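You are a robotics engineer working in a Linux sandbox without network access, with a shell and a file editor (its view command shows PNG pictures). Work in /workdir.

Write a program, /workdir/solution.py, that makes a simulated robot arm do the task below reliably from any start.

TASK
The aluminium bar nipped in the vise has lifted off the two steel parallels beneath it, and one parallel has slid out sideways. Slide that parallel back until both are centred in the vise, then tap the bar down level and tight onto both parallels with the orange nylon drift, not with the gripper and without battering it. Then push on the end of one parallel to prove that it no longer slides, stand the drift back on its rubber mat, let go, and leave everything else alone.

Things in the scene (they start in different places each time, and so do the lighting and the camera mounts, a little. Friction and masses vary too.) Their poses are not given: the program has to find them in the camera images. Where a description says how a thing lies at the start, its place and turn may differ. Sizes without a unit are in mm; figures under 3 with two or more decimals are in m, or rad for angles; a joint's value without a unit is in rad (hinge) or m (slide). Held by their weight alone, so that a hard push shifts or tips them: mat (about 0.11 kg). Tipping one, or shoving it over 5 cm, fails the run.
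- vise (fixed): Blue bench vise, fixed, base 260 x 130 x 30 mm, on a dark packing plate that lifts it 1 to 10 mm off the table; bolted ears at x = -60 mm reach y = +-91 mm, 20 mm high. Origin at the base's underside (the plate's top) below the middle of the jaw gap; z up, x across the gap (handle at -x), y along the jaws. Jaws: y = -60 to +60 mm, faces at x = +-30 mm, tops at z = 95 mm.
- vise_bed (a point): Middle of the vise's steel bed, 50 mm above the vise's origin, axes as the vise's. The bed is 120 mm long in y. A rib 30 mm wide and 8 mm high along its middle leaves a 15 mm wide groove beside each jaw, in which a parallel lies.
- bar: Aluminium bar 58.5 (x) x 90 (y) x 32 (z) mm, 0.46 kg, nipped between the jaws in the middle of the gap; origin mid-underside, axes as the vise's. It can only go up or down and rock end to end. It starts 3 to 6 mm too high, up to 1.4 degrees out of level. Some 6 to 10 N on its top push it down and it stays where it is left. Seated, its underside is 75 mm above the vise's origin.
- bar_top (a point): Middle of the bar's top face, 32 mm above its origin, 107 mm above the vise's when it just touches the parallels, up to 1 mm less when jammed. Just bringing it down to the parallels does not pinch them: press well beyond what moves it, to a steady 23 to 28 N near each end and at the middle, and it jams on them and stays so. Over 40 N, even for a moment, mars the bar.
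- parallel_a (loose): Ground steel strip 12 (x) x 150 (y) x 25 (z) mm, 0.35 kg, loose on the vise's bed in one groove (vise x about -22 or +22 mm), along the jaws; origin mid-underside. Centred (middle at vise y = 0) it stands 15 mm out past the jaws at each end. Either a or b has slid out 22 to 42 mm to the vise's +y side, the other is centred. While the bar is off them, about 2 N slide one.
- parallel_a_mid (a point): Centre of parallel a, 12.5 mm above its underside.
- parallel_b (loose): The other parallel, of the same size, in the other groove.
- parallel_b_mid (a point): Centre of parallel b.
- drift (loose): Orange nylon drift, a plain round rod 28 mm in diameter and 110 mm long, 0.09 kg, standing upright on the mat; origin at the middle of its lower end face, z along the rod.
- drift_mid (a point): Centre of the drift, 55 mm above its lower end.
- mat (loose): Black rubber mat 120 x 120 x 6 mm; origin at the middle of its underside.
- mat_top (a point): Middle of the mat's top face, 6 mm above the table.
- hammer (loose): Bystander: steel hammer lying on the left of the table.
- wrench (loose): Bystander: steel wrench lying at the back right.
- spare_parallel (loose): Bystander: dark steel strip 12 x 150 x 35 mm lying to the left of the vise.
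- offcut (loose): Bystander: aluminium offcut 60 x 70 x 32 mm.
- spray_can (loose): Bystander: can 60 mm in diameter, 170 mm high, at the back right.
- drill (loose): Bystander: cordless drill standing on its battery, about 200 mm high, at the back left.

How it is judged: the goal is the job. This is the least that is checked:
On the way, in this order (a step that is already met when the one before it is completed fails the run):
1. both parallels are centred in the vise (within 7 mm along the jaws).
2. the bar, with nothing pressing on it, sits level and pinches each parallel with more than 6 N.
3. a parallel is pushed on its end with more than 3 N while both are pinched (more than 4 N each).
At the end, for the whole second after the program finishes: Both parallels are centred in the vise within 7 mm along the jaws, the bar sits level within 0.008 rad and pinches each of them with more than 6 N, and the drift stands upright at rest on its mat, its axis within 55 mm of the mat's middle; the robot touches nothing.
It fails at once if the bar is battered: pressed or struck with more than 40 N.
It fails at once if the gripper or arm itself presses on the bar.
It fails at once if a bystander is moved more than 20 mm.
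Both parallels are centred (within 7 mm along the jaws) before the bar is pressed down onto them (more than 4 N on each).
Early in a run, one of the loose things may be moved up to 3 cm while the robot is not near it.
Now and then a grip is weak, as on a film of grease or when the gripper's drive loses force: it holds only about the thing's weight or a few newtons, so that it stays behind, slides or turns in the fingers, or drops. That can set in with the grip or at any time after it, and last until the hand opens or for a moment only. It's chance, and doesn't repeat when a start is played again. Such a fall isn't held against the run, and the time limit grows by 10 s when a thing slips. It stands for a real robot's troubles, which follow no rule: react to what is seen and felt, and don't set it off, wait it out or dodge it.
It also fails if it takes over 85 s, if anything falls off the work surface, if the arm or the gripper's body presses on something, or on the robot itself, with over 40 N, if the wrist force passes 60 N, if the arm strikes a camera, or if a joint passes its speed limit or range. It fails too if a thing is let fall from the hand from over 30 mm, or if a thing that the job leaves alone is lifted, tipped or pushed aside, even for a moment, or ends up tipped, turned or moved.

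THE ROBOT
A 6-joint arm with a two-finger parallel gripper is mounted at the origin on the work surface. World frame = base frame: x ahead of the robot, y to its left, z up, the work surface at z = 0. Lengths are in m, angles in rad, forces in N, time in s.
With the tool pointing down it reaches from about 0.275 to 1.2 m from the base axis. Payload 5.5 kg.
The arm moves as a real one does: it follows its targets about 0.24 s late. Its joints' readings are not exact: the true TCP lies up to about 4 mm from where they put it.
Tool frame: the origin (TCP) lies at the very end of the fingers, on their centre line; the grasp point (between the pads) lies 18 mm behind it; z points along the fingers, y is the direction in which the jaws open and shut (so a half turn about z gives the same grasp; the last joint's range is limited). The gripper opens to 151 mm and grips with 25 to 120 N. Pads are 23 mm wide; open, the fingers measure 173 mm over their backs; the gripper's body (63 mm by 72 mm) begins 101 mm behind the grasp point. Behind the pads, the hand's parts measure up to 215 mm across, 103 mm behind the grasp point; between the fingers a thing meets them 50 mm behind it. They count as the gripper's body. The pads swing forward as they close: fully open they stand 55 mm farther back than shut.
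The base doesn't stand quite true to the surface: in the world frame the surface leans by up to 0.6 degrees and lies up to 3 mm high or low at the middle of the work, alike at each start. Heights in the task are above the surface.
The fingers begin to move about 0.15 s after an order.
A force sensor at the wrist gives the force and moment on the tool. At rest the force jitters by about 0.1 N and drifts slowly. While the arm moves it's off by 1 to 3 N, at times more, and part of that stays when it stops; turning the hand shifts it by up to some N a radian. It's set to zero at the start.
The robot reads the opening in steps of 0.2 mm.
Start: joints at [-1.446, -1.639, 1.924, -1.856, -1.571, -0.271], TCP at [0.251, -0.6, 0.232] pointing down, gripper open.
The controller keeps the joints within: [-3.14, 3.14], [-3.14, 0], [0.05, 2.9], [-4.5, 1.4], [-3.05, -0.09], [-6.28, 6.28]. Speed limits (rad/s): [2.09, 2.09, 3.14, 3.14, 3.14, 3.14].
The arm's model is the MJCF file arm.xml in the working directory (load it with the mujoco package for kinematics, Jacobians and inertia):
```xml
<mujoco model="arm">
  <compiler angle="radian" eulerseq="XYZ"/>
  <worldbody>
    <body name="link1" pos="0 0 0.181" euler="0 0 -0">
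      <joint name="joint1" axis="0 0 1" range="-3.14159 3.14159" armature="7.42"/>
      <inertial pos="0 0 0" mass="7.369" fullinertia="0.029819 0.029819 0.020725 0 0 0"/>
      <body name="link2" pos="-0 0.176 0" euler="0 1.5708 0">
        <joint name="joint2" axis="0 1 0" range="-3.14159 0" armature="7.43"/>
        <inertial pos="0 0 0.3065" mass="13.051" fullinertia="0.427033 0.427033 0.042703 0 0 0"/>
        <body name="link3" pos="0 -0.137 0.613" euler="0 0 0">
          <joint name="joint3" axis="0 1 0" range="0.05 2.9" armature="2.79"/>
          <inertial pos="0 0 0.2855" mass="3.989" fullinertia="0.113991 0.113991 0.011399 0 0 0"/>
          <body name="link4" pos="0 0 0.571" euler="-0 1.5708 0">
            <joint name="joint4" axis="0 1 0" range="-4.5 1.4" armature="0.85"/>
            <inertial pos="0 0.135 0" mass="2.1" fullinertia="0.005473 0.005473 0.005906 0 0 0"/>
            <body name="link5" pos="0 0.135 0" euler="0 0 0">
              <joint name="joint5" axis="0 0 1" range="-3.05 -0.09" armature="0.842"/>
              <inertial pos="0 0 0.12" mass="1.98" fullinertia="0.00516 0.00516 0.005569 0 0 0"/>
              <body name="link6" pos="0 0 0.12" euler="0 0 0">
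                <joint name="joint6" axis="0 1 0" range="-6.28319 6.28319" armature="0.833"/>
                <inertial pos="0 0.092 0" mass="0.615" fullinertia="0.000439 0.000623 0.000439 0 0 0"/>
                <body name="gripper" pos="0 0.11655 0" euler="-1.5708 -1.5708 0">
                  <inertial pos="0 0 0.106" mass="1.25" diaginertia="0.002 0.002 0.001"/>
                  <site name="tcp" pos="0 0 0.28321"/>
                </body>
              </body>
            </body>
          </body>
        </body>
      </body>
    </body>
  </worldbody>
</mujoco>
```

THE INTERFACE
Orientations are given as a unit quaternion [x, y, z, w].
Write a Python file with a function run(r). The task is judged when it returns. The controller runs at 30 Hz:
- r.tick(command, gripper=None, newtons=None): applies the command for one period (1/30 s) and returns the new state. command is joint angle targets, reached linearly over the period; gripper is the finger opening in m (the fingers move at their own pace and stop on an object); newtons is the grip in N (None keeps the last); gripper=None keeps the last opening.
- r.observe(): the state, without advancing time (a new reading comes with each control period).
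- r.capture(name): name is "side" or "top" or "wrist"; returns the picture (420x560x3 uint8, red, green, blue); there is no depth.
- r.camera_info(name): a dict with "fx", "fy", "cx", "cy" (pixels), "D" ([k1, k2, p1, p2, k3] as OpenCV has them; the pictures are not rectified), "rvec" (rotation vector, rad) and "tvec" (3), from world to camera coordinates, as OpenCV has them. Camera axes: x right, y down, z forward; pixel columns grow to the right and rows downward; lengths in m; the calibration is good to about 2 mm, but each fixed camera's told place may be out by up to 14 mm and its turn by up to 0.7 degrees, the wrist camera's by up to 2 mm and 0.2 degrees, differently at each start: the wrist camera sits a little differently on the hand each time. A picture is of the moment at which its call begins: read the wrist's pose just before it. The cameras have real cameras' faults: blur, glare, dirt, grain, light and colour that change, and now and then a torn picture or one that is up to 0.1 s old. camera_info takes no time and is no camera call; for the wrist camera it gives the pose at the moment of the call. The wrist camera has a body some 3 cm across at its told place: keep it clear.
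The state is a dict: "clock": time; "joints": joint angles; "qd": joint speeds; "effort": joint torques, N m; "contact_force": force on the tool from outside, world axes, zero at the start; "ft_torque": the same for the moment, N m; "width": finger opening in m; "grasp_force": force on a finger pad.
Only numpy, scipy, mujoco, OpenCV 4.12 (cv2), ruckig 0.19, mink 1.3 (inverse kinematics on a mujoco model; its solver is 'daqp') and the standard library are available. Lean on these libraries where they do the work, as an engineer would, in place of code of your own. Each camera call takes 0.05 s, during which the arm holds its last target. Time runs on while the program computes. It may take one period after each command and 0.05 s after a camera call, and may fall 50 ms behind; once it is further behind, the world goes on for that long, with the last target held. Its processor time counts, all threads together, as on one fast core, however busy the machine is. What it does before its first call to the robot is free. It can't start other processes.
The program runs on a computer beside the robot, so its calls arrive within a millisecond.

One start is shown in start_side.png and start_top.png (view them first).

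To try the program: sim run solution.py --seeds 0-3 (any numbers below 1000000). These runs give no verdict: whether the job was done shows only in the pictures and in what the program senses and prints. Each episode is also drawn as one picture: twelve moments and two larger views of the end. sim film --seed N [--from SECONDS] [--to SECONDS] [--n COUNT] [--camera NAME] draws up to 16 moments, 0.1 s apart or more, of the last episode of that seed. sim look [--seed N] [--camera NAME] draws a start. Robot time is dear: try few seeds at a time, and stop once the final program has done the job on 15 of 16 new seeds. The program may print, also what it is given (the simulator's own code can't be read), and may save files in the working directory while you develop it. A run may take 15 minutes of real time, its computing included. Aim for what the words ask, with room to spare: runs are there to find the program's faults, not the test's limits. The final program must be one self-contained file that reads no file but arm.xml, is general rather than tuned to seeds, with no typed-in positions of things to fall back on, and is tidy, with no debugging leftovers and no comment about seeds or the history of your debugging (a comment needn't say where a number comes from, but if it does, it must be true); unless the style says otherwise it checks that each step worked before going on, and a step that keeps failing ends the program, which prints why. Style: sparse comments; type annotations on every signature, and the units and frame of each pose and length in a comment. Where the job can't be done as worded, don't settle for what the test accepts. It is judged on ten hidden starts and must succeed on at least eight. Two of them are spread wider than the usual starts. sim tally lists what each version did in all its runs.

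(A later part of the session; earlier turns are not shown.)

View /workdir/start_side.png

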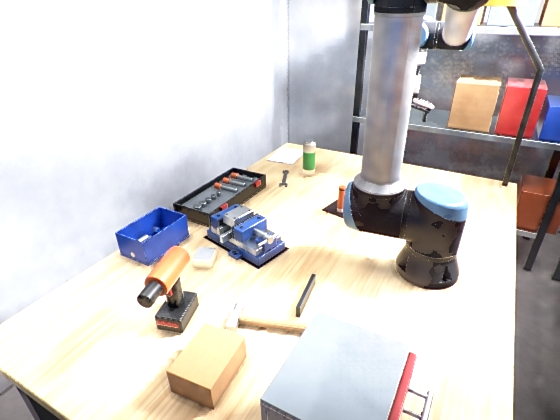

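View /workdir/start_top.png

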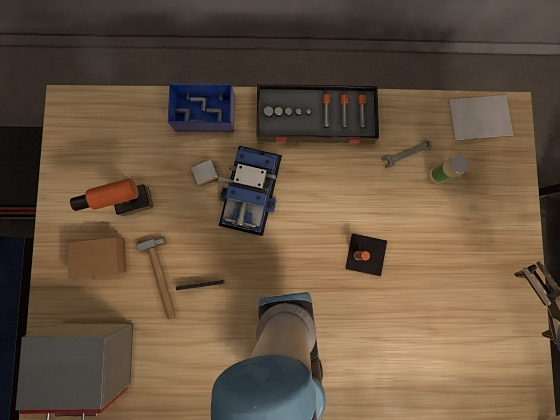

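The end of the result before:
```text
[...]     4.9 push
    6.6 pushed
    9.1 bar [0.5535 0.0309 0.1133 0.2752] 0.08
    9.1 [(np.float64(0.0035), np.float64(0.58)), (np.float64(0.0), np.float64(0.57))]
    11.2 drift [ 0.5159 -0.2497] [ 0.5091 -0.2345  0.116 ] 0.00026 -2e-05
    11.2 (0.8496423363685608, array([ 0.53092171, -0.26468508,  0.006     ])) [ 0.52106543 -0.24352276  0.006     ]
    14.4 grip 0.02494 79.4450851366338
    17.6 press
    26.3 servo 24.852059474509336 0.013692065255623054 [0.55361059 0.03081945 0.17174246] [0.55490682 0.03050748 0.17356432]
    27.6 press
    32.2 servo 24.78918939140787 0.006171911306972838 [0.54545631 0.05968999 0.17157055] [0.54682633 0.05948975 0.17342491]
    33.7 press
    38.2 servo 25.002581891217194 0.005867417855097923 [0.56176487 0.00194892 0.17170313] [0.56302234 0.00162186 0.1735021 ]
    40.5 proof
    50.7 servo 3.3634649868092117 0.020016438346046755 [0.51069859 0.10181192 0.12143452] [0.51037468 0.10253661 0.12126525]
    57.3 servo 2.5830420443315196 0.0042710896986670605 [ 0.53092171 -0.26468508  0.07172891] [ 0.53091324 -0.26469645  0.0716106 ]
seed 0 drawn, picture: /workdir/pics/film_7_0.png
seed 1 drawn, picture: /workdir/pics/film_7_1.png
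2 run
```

```bash
cd /workdir; python -c "import matplotlib" ; cat > dev/lg.py <<'E'
import sys,pickle,numpy as np,cv2,mujoco
np.set_printoptions(precision=2,suppress=True,linewidth=170)
m=mujoco.MjModel.from_xml_path('arm.xml'); d=mujoco.MjData(m)
def fk(q):
    d.qpos[:]=q; mujoco.mj_kinematics(m,d); return d.site_xpos[0].copy()
def load(n):
    L,P,T=pickle.load(open(f'logs/{n}.pkl','rb'))
    A=np.array([np.r_[s['clock'],fk(c)*1e3,fk(s['joints'])*1e3,s['contact_force'],s['width']*1e3,s['grasp_force'],s['ft_torque']] for c,g,s in L]); return A,P,T
def plot(t,series,W=1500,H=190):
    out=[]
    for name,Y in series:
        Y=Y.reshape(len(t),-1); im=np.full((H,W,3),255,np.uint8); lo,hi=Y.min(),Y.max()+1e-6
        X=lambda x:50+(x-t[0])/(t[-1]-t[0])*(W-60); Yp=lambda y:H-15-(y-lo)/(hi-lo)*(H-30)
        for x in np.arange(np.ceil(t[0]),t[-1],1 if t[-1]-t[0]<30 else 2): cv2.line(im,(int(X(x)),0),(int(X(x)),H),(230,)*3); cv2.putText(im,'%d'%x,(int(X(x)),H-3),0,.35,(0,0,0))
        for y in np.linspace(lo,hi,5): cv2.line(im,(50,int(Yp(y))),(W,int(Yp(y))),(230,)*3); cv2.putText(im,'%.1f'%y,(0,int(Yp(y))),0,.4,(0,0,0))
        for k in range(Y.shape[1]): cv2.polylines(im,[np.c_[X(t),Yp(Y[:,k])].astype(np.int32)],False,[(0,0,255),(0,150,0),(255,0,0)][k],1,cv2.LINE_AA)
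        cv2.putText(im,name,(60,12),0,.45,(0,0,0)); out.append(im)
    return np.vstack(out)
def sheet(ims,n=3):
    ims=list(ims); ims+=[ims[0]*0]*(-len(ims)%n); return np.vstack([np.hstack(ims[i:i+n]) for i in range(0,len(ims),n)])
def pics(P):
    out=[];last=None
    for t,n,im,i in P:
        if (t,n)!=last: im=im[...,::-1].copy(); cv2.putText(im,'%s %.1f'%(n,t),(5,15),0,.5,(0,0,255)); out.append(im)
        last=(t,n)
    return out
if __name__=='__main__':
    A,P,T=load(sys.argv[1]); t0,t1=map(float,sys.argv[2:4]); A=A[(A[:,0]>t0)&(A[:,0]<t1)]
    cv2.imwrite('plot.png',plot(A[:,0],[('F',A[:,7:10]),('z cmd, meas',A[:,[3,6]]),('y cmd, meas',A[:,[2,5]]),('cmd-meas',np.clip(A[:,1:4]-A[:,4:7],-4,4)),('width',np.clip(A[:,10],0,35)),('grasp',A[:,11]),('T',A[:,12:15])]))
    q=pics([p for p in P if t0-.5<=p[0]<t1])
    if q: cv2.imwrite('m.png',sheet(q))
E
python dev/lg.py 309710 0 70; cp plot.png plot0.png; cp m.png m0.png; python dev/lg.py 498618 10 15; cp m.png m1.png;  python dev/lg.py 309710 17 28
```

View /workdir/plot0.png

View /workdir/plot.png

View /workdir/m0.png

View /workdir/m1.png

```text
Traceback (most recent call last):
  File "<string>", line 1, in <module>
    import matplotlib
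ModuleNotFoundError: No module named 'matplotlib'
```

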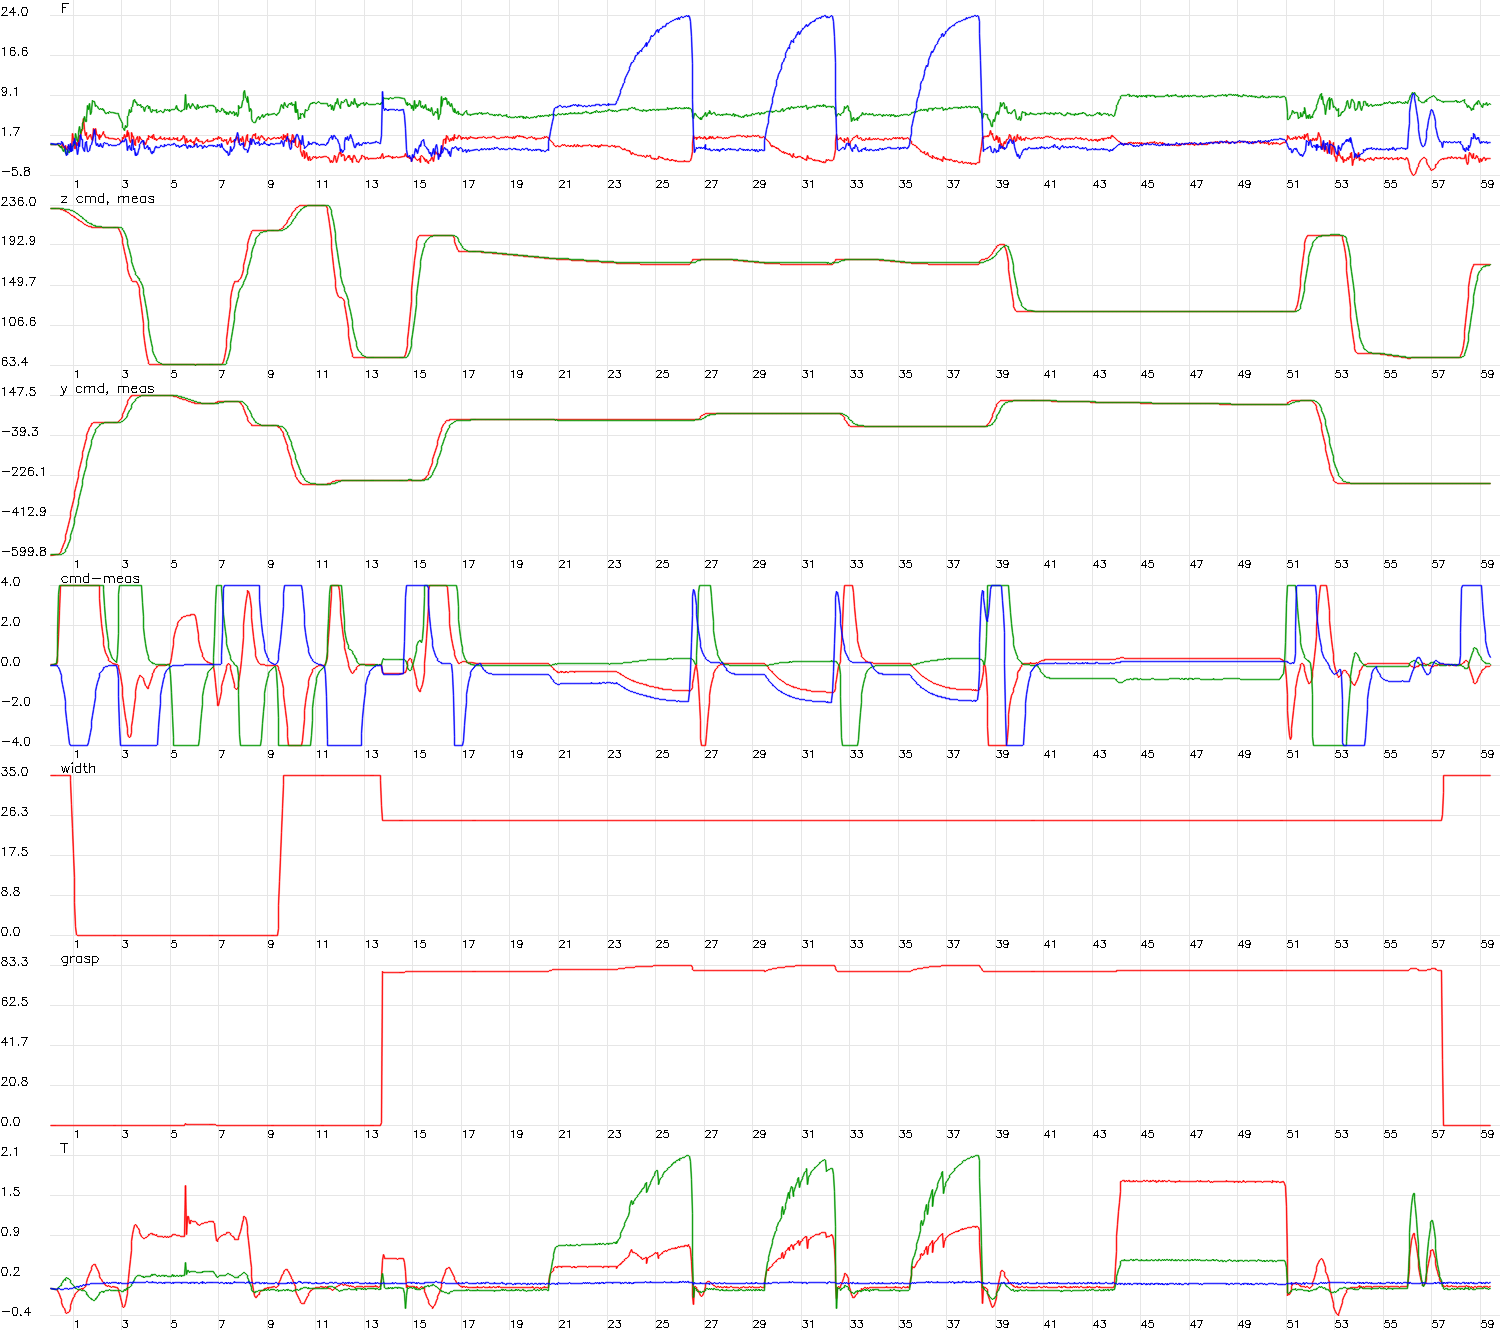

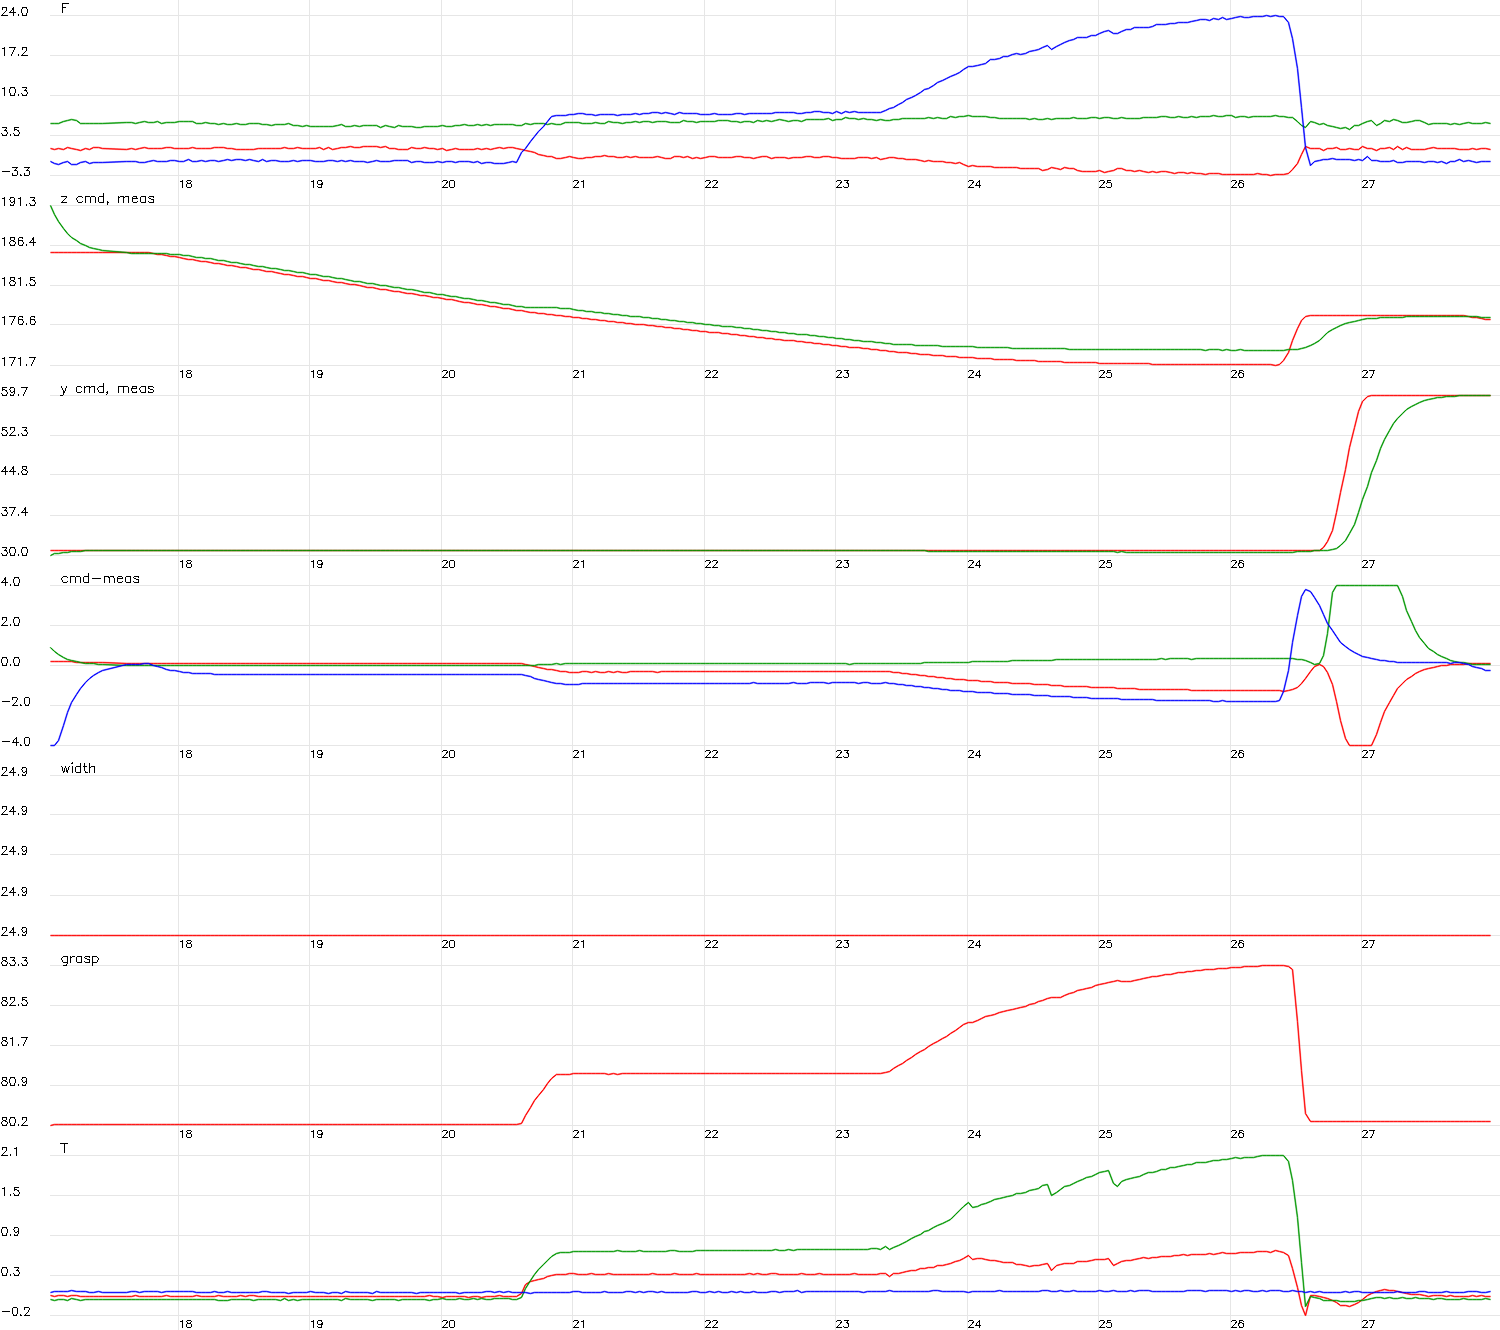

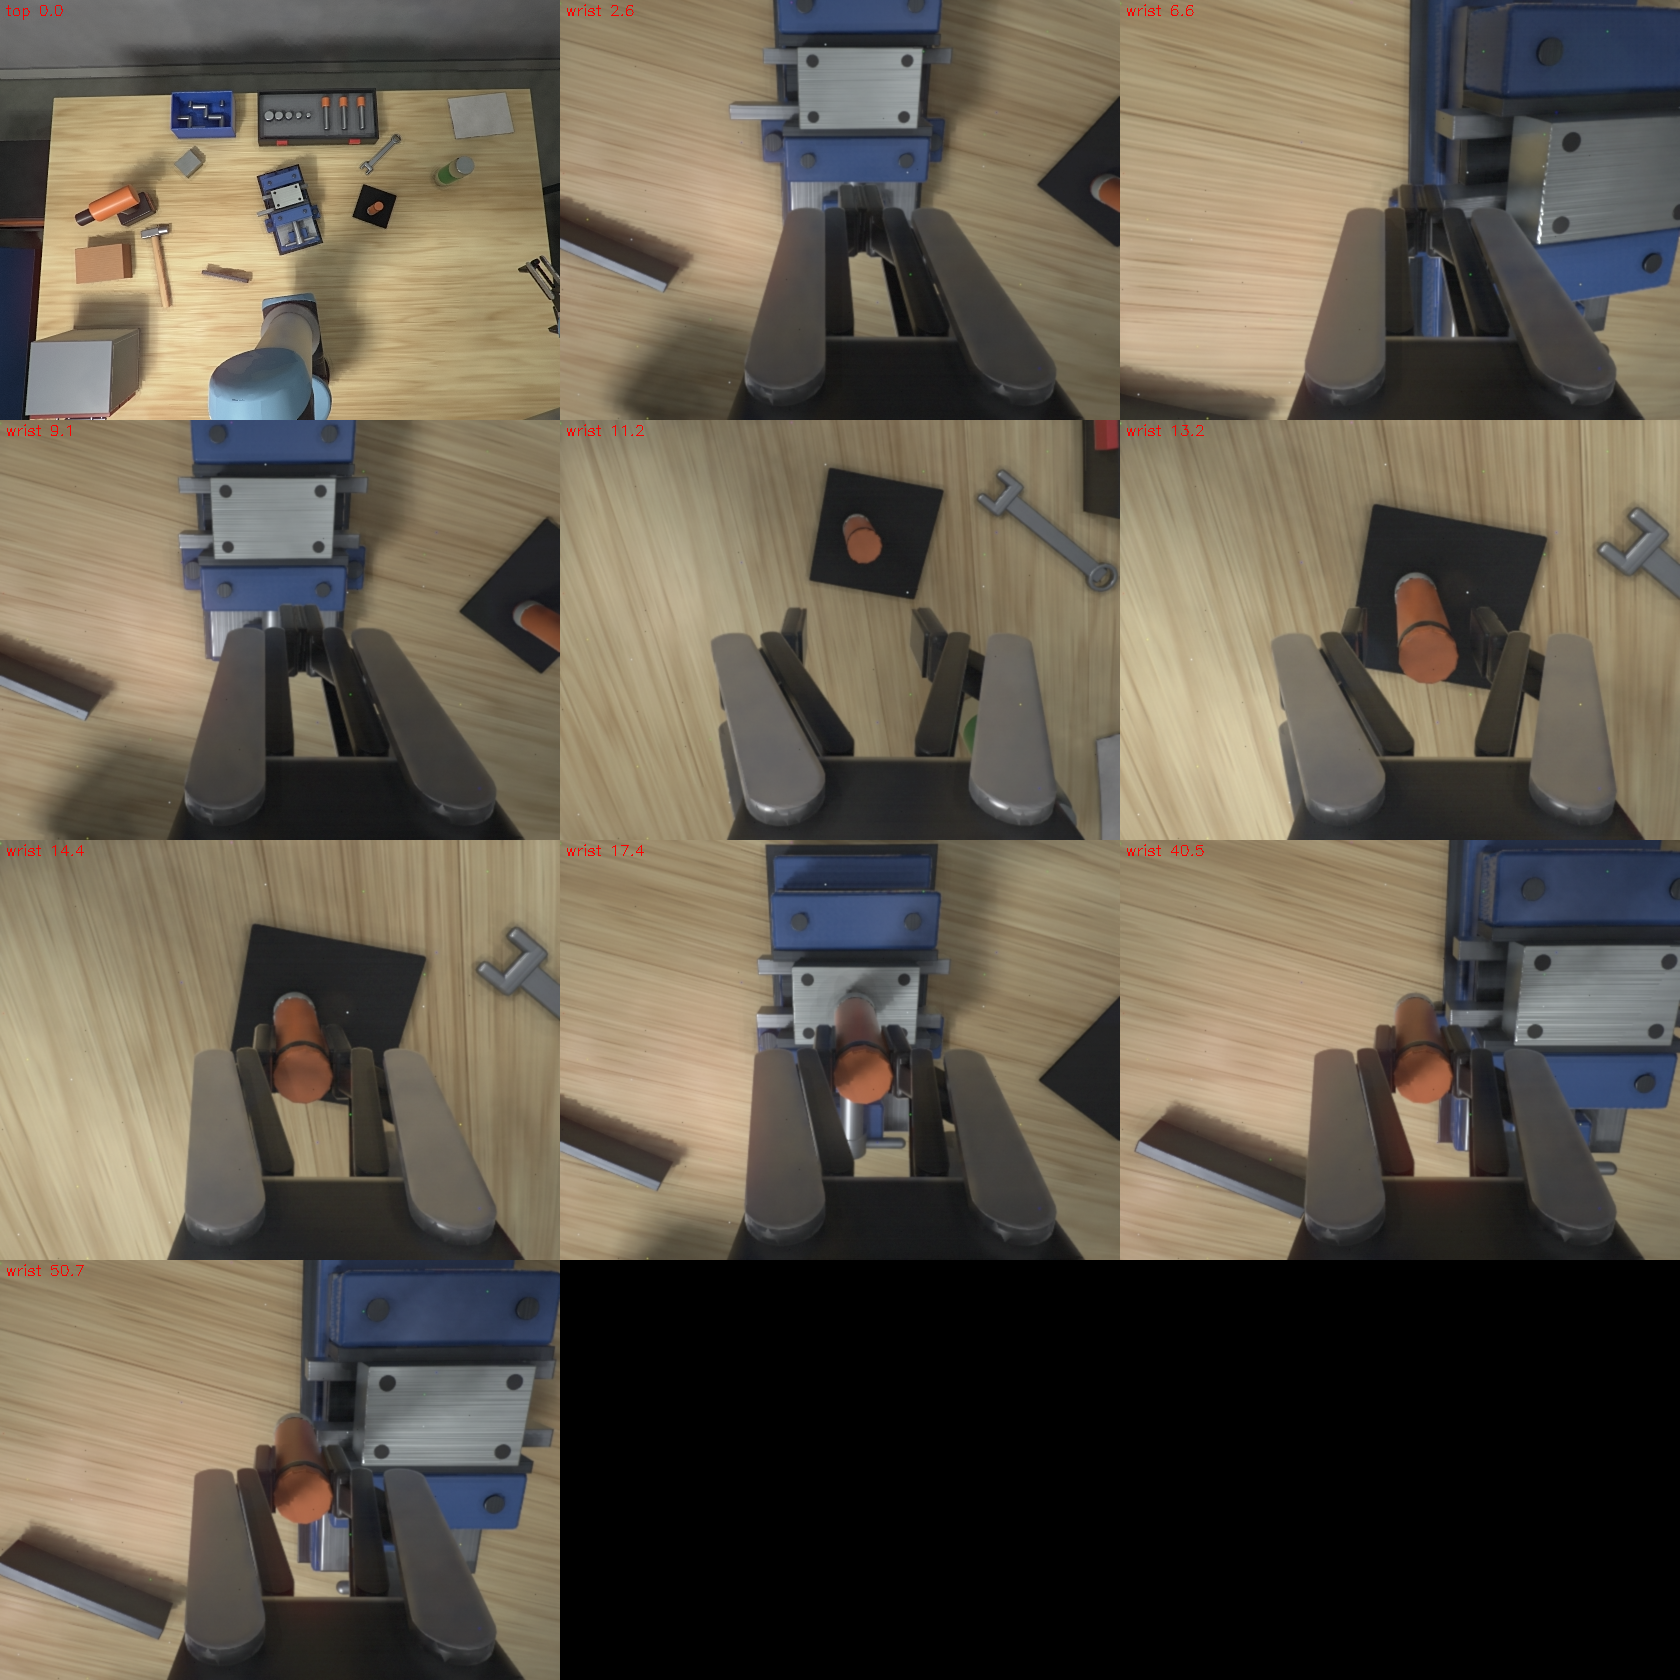

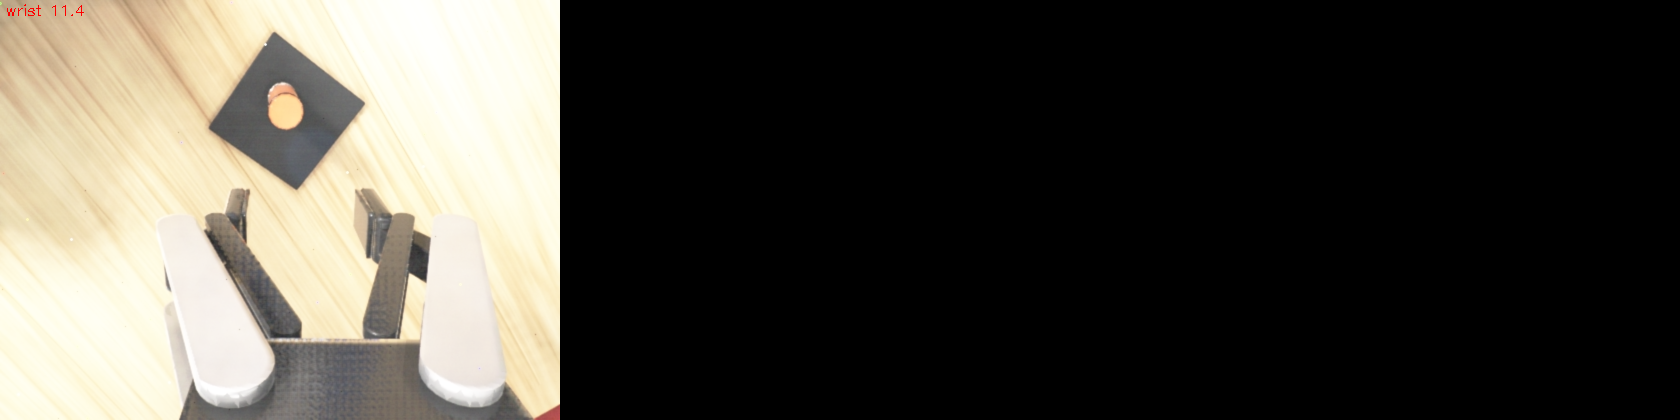

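```bash
cd /workdir; python - <<'E'
import sys; sys.path.insert(0,'dev')
from lg import *
for n,t0,t1,st in (('309710',4.6,7.2,2),('498618',4.6,7.3,2),('309710',43.3,45,2),('309710',50,51.5,3),('309710',23,27.5,3)):
    A,P,T=load(n); print(n); 
    for a in A[(A[:,0]>t0)&(A[:,0]<t1)][::st]: print(a[[0,2,3,5,6,7,8,9,11,12,13,14]])
E
```

```text
309710
[  4.61 147.54  63.43 147.53  64.97   1.04   6.16  -0.35   0.     0.83   0.21   0.1 ]
[  4.67 147.54  63.43 147.53  64.38   0.88   5.94  -0.47   0.     0.83   0.21   0.09]
[  4.74 147.54  63.43 147.53  64.03   1.14   6.21  -0.4    0.     0.83   0.21   0.1 ]
[  4.81 147.54  63.43 147.53  63.8    0.91   6.35  -0.18   0.     0.83   0.21   0.11]
[  4.88 147.54  63.43 147.53  63.65   1.05   6.38  -0.04   0.     0.83   0.2    0.1 ]
[  4.94 147.54  63.43 147.54  63.56   1.21   6.35  -0.13   0.     0.83   0.19   0.1 ]
[  5.01 147.06  63.43 147.53  63.52   0.84   6.33  -0.2    0.     0.83   0.2    0.1 ]
[  5.08 144.84  63.43 147.37  63.48   0.81   6.52  -0.12   0.     0.86   0.23   0.1 ]
[  5.14 142.28  63.43 146.86  63.46   1.15   6.46   0.19   0.     0.86   0.21   0.1 ]
[  5.21 139.71  63.43 145.78  63.45   1.11   6.67  -0.06   0.     0.86   0.2    0.11]
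[  5.28 137.14  63.43 144.24  63.44   1.23   6.52  -0.28   0.     0.85   0.21   0.11]
[  5.34 134.58  63.43 142.36  63.44   0.7    6.3   -0.26   0.     0.84   0.21   0.11]
[  5.41 132.01  63.43 140.22  63.44   0.66   6.04  -0.52   0.     0.83   0.21   0.11]
[  5.47 129.44  63.43 137.93  63.44   0.79   6.23  -0.37   0.     0.83   0.2    0.1 ]
[  5.54 126.88  63.43 135.56  63.44   1.59   6.44  -0.02   0.     0.83   0.21   0.11]
[  5.61 124.31  63.43 133.13  63.43   0.05   9.23  -0.14   1.02   1.64   0.42   0.11]
[  5.67 121.75  63.43 130.66  63.42   0.95   6.67  -0.43   0.07   0.86   0.23   0.1 ]
[  5.74 119.18  63.43 128.12  63.42   0.46   7.51  -0.2    0.46   1.15   0.29   0.1 ]
[  5.81 116.61  63.43 125.58  63.41   0.52   6.54  -0.58   0.3    1.04   0.27   0.1 ]
[  5.88 114.05  63.43 123.03  63.41   0.53   6.9   -0.47   0.35   1.09   0.28   0.11]
[  5.94 111.48  63.43 120.48  63.41   0.39   7.14  -0.47   0.33   1.08   0.28   0.1 ]
[  6.01 108.95  63.43 117.92  63.41   0.36   6.98  -0.29   0.33   1.08   0.28   0.09]
[  6.08 107.65  63.43 115.38  63.41   1.15   6.51   0.17   0.32   1.06   0.27   0.11]
[  6.14 107.6   63.43 113.08  63.41   0.77   7.01  -0.54   0.31   1.01   0.27   0.09]
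[  6.21 107.6   63.43 111.3   63.41   0.45   6.89  -0.3    0.3    1.01   0.27   0.1 ]
[  6.28 107.6   63.43 110.02  63.4    0.45   6.87  -0.33   0.31   1.04   0.27   0.1 ]
[  6.34 107.6   63.43 109.16  63.41   0.13   7.03  -0.75   0.32   1.04   0.27   0.11]
[  6.41 107.6   63.43 108.61  63.4    0.34   7.04  -0.23   0.33   1.05   0.27   0.11]
[  6.47 107.6   63.43 108.26  63.4    0.76   7.01  -0.55   0.33   1.05   0.28   0.1 ]
[  6.54 107.6   63.43 108.03  63.41   0.55   7.1   -0.49   0.33   1.06   0.27   0.1 ]
[  6.76 107.66  63.43 107.73  63.42   0.73   7.18  -0.31   0.33   1.07   0.28   0.1 ]
[  6.83 109.18  63.43 107.76  63.4    0.78   6.99  -0.3    0.29   1.03   0.25   0.11]
[  6.89 112.89  63.43 108.06  63.42   1.     5.91  -0.44   0.     0.76   0.19   0.1 ]
[  6.96 116.27  63.43 109.07  63.43   0.82   6.43  -0.14   0.     0.77   0.18   0.1 ]
[  7.03 117.22  63.43 110.79  63.42   1.07   6.1   -0.17   0.     0.81   0.21   0.09]
[  7.09 117.23  63.5  112.62  63.43   0.95   6.27  -0.46   0.     0.85   0.21   0.1 ]
[  7.16 117.23  65.1  114.1   63.46   0.63   6.7   -0.7    0.     0.85   0.22   0.1 ]
498618
[ 4.61 60.36 61.73 60.36 62.2  -5.44 -1.49 -0.91  0.    0.75 -0.05 -0.01]
[ 4.67 60.36 61.73 60.36 62.02 -5.48 -1.52 -1.08  0.    0.75 -0.06 -0.01]
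[ 4.74 60.36 61.73 60.36 61.91 -5.48 -1.59 -0.89  0.    0.74 -0.05 -0.01]
[ 4.81 60.3  61.73 60.36 61.84 -5.56 -1.67 -0.94  0.    0.73 -0.04 -0.01]
[ 4.88 58.92 61.73 60.29 61.79 -5.39 -1.56 -0.98  0.    0.76 -0.06 -0.01]
[ 4.94 56.39 61.73 60.01 61.78 -5.19 -1.17 -0.86  0.    0.8  -0.07 -0.01]
[ 5.01 53.82 61.73 59.2  61.77 -5.2  -1.46 -1.13  0.    0.78 -0.06 -0.01]
[ 5.08 51.26 61.73 57.88 61.75 -5.21 -1.71 -1.25  0.    0.76 -0.07 -0.01]
[ 5.14 48.7  61.73 56.14 61.74 -5.92 -1.74 -1.85  0.    0.76 -0.06 -0.01]
[ 5.21 46.14 61.73 54.11 61.74 -5.41 -1.93 -1.04  0.    0.75 -0.06 -0.01]
[ 5.28 43.58 61.73 51.91 61.74 -5.31 -1.86 -1.02  0.    0.76 -0.07 -0.01]
[ 5.34 41.02 61.73 49.56 61.74 -5.32 -1.22 -1.05  0.    0.76 -0.06 -0.01]
[ 5.41 38.45 61.73 47.14 61.74 -5.47 -0.96 -1.33  0.    0.75 -0.06 -0.01]
[ 5.47 35.89 61.73 44.71 61.74 -4.92  0.28 -0.69  0.7   1.31 -0.22 -0.01]
[ 5.54 33.33 61.73 42.21 61.75 -5.03 -1.09 -0.76  0.27  0.91 -0.12 -0.02]
[ 5.61 30.77 61.73 39.67 61.76 -5.06 -0.16 -0.64  0.44  1.06 -0.15 -0.01]
[ 5.67 28.21 61.73 37.14 61.76 -4.59 -0.77 -0.52  0.38  1.   -0.15 -0.02]
[ 5.74 25.65 61.73 34.58 61.76 -4.58 -0.9  -0.24  0.4   1.02 -0.14 -0.01]
[ 5.81 23.08 61.73 32.03 61.75 -4.84 -0.32 -0.82  0.4   1.03 -0.14 -0.02]
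[ 5.88 20.52 61.73 29.48 61.75 -4.66 -0.88 -0.51  0.4   1.02 -0.14 -0.02]
[ 5.94 17.96 61.73 26.92 61.76 -4.52 -0.79 -0.73  0.4   1.01 -0.15 -0.01]
[ 6.01 15.4  61.73 24.36 61.76 -4.93 -0.09 -0.56  0.41  1.02 -0.14 -0.02]
[ 6.08 12.84 61.73 21.8  61.76 -5.05 -0.04 -0.7   0.41  1.03 -0.15 -0.02]
[ 6.14 10.39 61.73 19.24 61.76 -5.24 -0.45 -0.65  0.41  1.02 -0.15 -0.02]
[ 6.21  9.45 61.73 16.72 61.76 -5.16 -1.12 -0.54  0.4   0.97 -0.14 -0.02]
[ 6.28  9.45 61.73 14.51 61.76 -5.38 -0.87 -0.7   0.4   0.96 -0.12 -0.01]
[ 6.34  9.45 61.73 12.84 61.76 -5.07 -0.73 -0.57  0.4   0.98 -0.13 -0.01]
[ 6.41  9.45 61.73 11.66 61.76 -4.94 -0.74 -0.55  0.41  0.98 -0.13 -0.01]
[ 6.47  9.45 61.73 10.88 61.77 -5.21 -0.42 -0.25  0.41  0.99 -0.13 -0.  ]
[ 6.54  9.45 61.73 10.37 61.76 -5.21 -0.78 -0.46  0.42  0.99 -0.13 -0.02]
[ 6.61  9.45 61.73 10.05 61.76 -5.05 -0.49 -0.58  0.42  1.01 -0.12 -0.01]
[ 6.67  9.45 61.73  9.84 61.77 -5.08 -0.45 -0.33  0.42  1.01 -0.13 -0.02]
[ 6.89  9.5  61.73  9.57 61.77 -5.05 -0.48 -0.29  0.43  1.02 -0.14 -0.01]
[ 6.96 11.02 61.73  9.59 61.76 -5.27 -0.48 -0.58  0.38  0.98 -0.12 -0.01]
[ 7.03 14.73 61.73  9.9  61.75 -5.41 -1.69 -1.11  0.    0.69 -0.04 -0.02]
[ 7.09 18.1  61.73 10.92 61.73 -5.82 -1.28 -0.75  0.    0.71 -0.04 -0.01]
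[ 7.16 19.04 61.73 12.63 61.74 -5.19 -0.91 -0.13  0.    0.74 -0.06 -0.01]
[ 7.22 19.05 61.79 14.45 61.74 -5.1  -1.04 -1.02  0.    0.78 -0.07 -0.01]
[ 7.29 19.05 63.4  15.92 61.77 -5.34 -1.32 -1.4   0.    0.76 -0.07 -0.02]
309710
[ 43.33 113.66 121.43 114.35 121.34   0.77   5.52  -1.09  80.2    0.04  -0.01   0.1 ]
[ 43.39 113.47 121.43 114.15 121.34   0.96   5.37  -0.87  80.2    0.03  -0.02   0.09]
[ 43.46 113.28 121.43 113.96 121.33   0.75   5.71  -0.94  80.2    0.02  -0.01   0.09]
[ 43.52 113.09 121.43 113.77 121.33   1.07   5.65  -0.99  80.2    0.03  -0.01   0.1 ]
[ 43.59 112.89 121.43 113.58 121.34   1.05   5.54  -1.    80.2    0.03  -0.02   0.11]
[ 43.66 112.7  121.43 113.39 121.34   1.2    5.5   -1.11  80.2    0.03  -0.01   0.09]
[ 43.73 112.51 121.43 113.19 121.34   1.19   5.34  -1.29  80.2    0.02  -0.02   0.08]
[ 43.79 112.32 121.43 113.   121.34   1.53   5.45  -1.27  80.2    0.03  -0.01   0.09]
[ 43.86 112.12 121.43 112.8  121.34   1.45   5.37  -1.12  80.2    0.03  -0.02   0.1 ]
[ 43.92 111.93 121.43 112.61 121.34   1.29   5.23  -0.76  80.2    0.06  -0.01   0.09]
[ 43.99 111.74 121.43 112.49 121.32   0.81   6.63  -0.41  80.22   0.6    0.14   0.08]
[ 44.06 111.56 121.43 112.39 121.31   0.65   7.33  -0.34  80.34   1.01   0.25   0.08]
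[ 44.12 111.41 121.43 112.28 121.3    0.47   8.32  -0.07  80.41   1.37   0.35   0.08]
[ 44.19 111.29 121.43 112.17 121.28   0.16   8.93   0.31  80.46   1.71   0.44   0.08]
[ 44.26 111.2  121.43 112.05 121.27   0.15   9.09   0.05  80.48   1.71   0.45   0.09]
[ 44.33 111.11 121.43 111.91 121.27   0.14   9.02  -0.09  80.48   1.72   0.45   0.08]
[ 44.39 111.01 121.43 111.77 121.27   0.17   9.01  -0.03  80.48   1.71   0.46   0.09]
[ 44.46 110.92 121.43 111.66 121.27   0.14   9.15  -0.04  80.48   1.7    0.45   0.09]
[ 44.52 110.83 121.43 111.55 121.27   0.08   9.15   0.03  80.48   1.71   0.46   0.08]
[ 44.59 110.74 121.43 111.44 121.27   0.32   9.02  -0.02  80.48   1.71   0.46   0.09]
[ 44.66 110.64 121.43 111.35 121.27   0.13   9.12  -0.3   80.48   1.7    0.45   0.08]
[ 44.73 110.55 121.43 111.25 121.27   0.24   9.01  -0.34  80.48   1.71   0.46   0.09]
[ 44.79 110.46 121.43 111.15 121.27   0.2    8.91  -0.36  80.47   1.71   0.47   0.08]
[ 44.86 110.36 121.43 111.06 121.27   0.26   8.73  -0.35  80.48   1.7    0.47   0.08]
[ 44.92 110.26 121.43 110.96 121.27   0.09   8.93  -0.42  80.48   1.7    0.45   0.09]
[ 44.99 110.16 121.43 110.86 121.27  -0.02   8.77  -0.17  80.48   1.71   0.45   0.08]
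309710
[ 50.02 102.89 121.43 103.62 121.27   0.2    8.96   0.42  80.48   1.69   0.44   0.08]
[ 50.12 102.73 121.43 103.46 121.27   0.18   8.81   0.43  80.48   1.7    0.45   0.08]
[ 50.23 102.58 121.43 103.31 121.25   0.23   8.71   0.53  80.48   1.7    0.45   0.08]
[ 50.33 102.42 121.43 103.15 121.26   0.01   8.83   0.5   80.48   1.71   0.44   0.09]
[ 50.42 102.27 121.43 103.   121.27   0.05   8.78   0.68  80.48   1.69   0.45   0.09]
[ 50.52 102.12 121.43 102.84 121.27   0.11   8.84   0.84  80.48   1.71   0.45   0.08]
[ 50.62 101.96 121.43 102.69 121.27   0.33   8.82   0.93  80.48   1.7    0.44   0.08]
[ 50.73 101.81 121.43 102.54 121.27   0.01   8.62   0.98  80.48   1.69   0.45   0.08]
[ 50.98 103.42 121.43 102.31 121.26   0.35   8.6    0.75  80.48   1.62   0.42   0.08]
[ 51.08 111.44 121.43 102.91 121.29   1.52   4.59  -0.34  80.26  -0.11  -0.06   0.08]
[ 51.17 119.47 121.43 106.17 121.35   0.91   5.23  -0.85  80.26  -0.05  -0.04   0.09]
[ 51.27 121.07 121.43 111.31 121.33   0.92   6.3   -1.51  80.26   0.07  -0.01   0.08]
[ 51.38 121.07 121.93 115.59 121.33   1.25   5.9   -0.98  80.26   0.1    0.     0.09]
[ 51.48 121.07 129.14 118.21 121.7    1.2    5.79  -1.37  80.26   0.08  -0.     0.09]
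309710
[ 23.01  30.82 174.11  30.76 175.01  -0.3    6.18   7.44  81.17   0.35   0.72   0.1 ]
[ 23.11  30.82 173.94  30.77 174.83  -0.47   6.34   7.36  81.17   0.35   0.72   0.1 ]
[ 23.21  30.82 173.77  30.76 174.66  -0.3    6.32   7.34  81.17   0.35   0.72   0.09]
[ 23.31  30.82 173.59  30.76 174.5   -0.36   5.99   7.38  81.17   0.36   0.73   0.1 ]
[ 23.41  30.82 173.43  30.76 174.33  -0.38   6.02   8.    81.22   0.33   0.71   0.11]
[ 23.51  30.82 173.26  30.74 174.25  -0.49   6.27   9.12  81.38   0.38   0.8    0.1 ]
[ 23.61  30.82 173.12  30.72 174.17  -0.76   6.38  10.28  81.54   0.41   0.91   0.09]
[ 23.71  30.82 172.98  30.7  174.11  -0.81   6.41  11.5   81.7    0.45   1.     0.1 ]
[ 23.81  30.82 172.85  30.69 174.06  -1.11   6.34  12.76  81.86   0.49   1.11   0.11]
[ 23.91  30.82 172.74  30.67 174.01  -1.45   6.57  13.86  82.01   0.55   1.23   0.1 ]
[ 24.01  30.82 172.64  30.68 173.96  -1.93   6.8   15.18  82.17   0.63   1.41   0.09]
[ 24.11  30.82 172.55  30.65 173.93  -1.8    6.65  15.59  82.25   0.58   1.38   0.1 ]
[ 24.21  30.82 172.46  30.64 173.88  -2.03   6.42  16.4   82.33   0.56   1.45   0.11]
[ 24.31  30.82 172.38  30.62 173.83  -2.05   6.37  16.94  82.4    0.52   1.5    0.1 ]
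[ 24.41  30.82 172.31  30.6  173.78  -2.2    6.33  17.32  82.46   0.5    1.54   0.1 ]
[ 24.51  30.82 172.24  30.58 173.75  -2.2    6.37  17.97  82.54   0.48   1.6    0.1 ]
[ 24.61  30.82 172.18  30.57 173.73  -2.32   6.26  18.84  82.63   0.51   1.68   0.11]
[ 24.71  30.82 172.12  30.56 173.71  -2.33   6.31  18.9   82.67   0.5    1.6    0.11]
[ 24.81  30.82 172.07  30.55 173.69  -2.27   6.41  19.76  82.76   0.52   1.69   0.11]
[ 24.91  30.82 172.03  30.55 173.66  -2.65   6.35  20.21  82.84   0.54   1.78   0.1 ]
[ 25.01  30.82 171.99  30.54 173.65  -2.6    6.31  20.82  82.91   0.57   1.86   0.11]
[ 25.11  30.82 171.95  30.54 173.64  -2.59   6.36  20.81  82.98   0.48   1.7    0.11]
[ 25.21  30.82 171.92  30.53 173.63  -2.54   6.36  21.44  82.97   0.55   1.75   0.11]
[ 25.31  30.82 171.89  30.52 173.62  -2.54   6.37  21.81  83.02   0.58   1.8    0.11]
[ 25.41  30.82 171.86  30.52 173.61  -2.81   6.48  21.97  83.07   0.6    1.85   0.1 ]
[ 25.51  30.82 171.84  30.52 173.6   -2.71   6.74  22.41  83.11   0.62   1.9    0.1 ]
[ 25.61  30.82 171.82  30.51 173.59  -2.98   6.67  22.77  83.14   0.63   1.94   0.11]
[ 25.71  30.82 171.8   30.52 173.58  -2.9    6.7   22.95  83.17   0.64   1.97   0.11]
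[ 25.81  30.82 171.79  30.52 173.57  -3.21   6.72  23.2   83.2    0.65   2.01   0.11]
[ 25.91  30.82 171.78  30.51 173.58  -3.15   6.65  23.24  83.22   0.66   2.03   0.11]
[ 26.01  30.82 171.77  30.51 173.57  -3.22   6.8   23.38  83.24   0.66   2.07   0.1 ]
[ 26.11  30.82 171.76  30.51 173.57  -3.32   6.62  23.62  83.26   0.68   2.08   0.12]
[ 26.21  30.82 171.75  30.51 173.56  -3.12   6.73  23.7   83.27   0.68   2.09   0.1 ]
[ 26.31  30.82 171.74  30.51 173.56  -3.33   6.62  23.78  83.29   0.68   2.11   0.11]
[ 26.41  30.82 172.24  30.5  173.57  -3.33   6.66  23.69  83.29   0.68   2.1    0.11]
[ 26.51  30.82 176.15  30.53 173.69  -1.4    5.73  14.94  82.18   0.15   1.19   0.1 ]
[ 26.61  30.82 177.74  30.71 174.06   1.13   5.76  -1.66  80.24   0.04   0.03   0.1 ]
[ 26.71  31.29 177.74  30.84 175.23   0.92   5.39  -0.61  80.24   0.01  -0.03   0.09]
[ 26.81  37.79 177.74  31.23 176.34   1.4    4.7   -0.64  80.23  -0.06  -0.04   0.09]
[ 26.91  49.93 177.74  33.97 176.97   1.23   4.5   -0.63  80.23  -0.12  -0.05   0.09]
[ 27.01  58.47 177.74  40.21 177.31   1.48   5.42  -0.79  80.23  -0.02  -0.03   0.09]
[ 27.11  59.69 177.74  47.59 177.47   0.88   5.13  -0.83  80.23   0.1    0.01   0.09]
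[ 27.21  59.69 177.74  53.05 177.57   1.36   5.74  -1.08  80.23   0.12   0.02   0.08]
[ 27.31  59.69 177.74  56.25 177.6    1.11   5.56  -1.15  80.23   0.09   0.     0.09]
[ 27.41  59.69 177.74  57.98 177.62   1.1    5.89  -1.06  80.23   0.06   0.     0.09]
```

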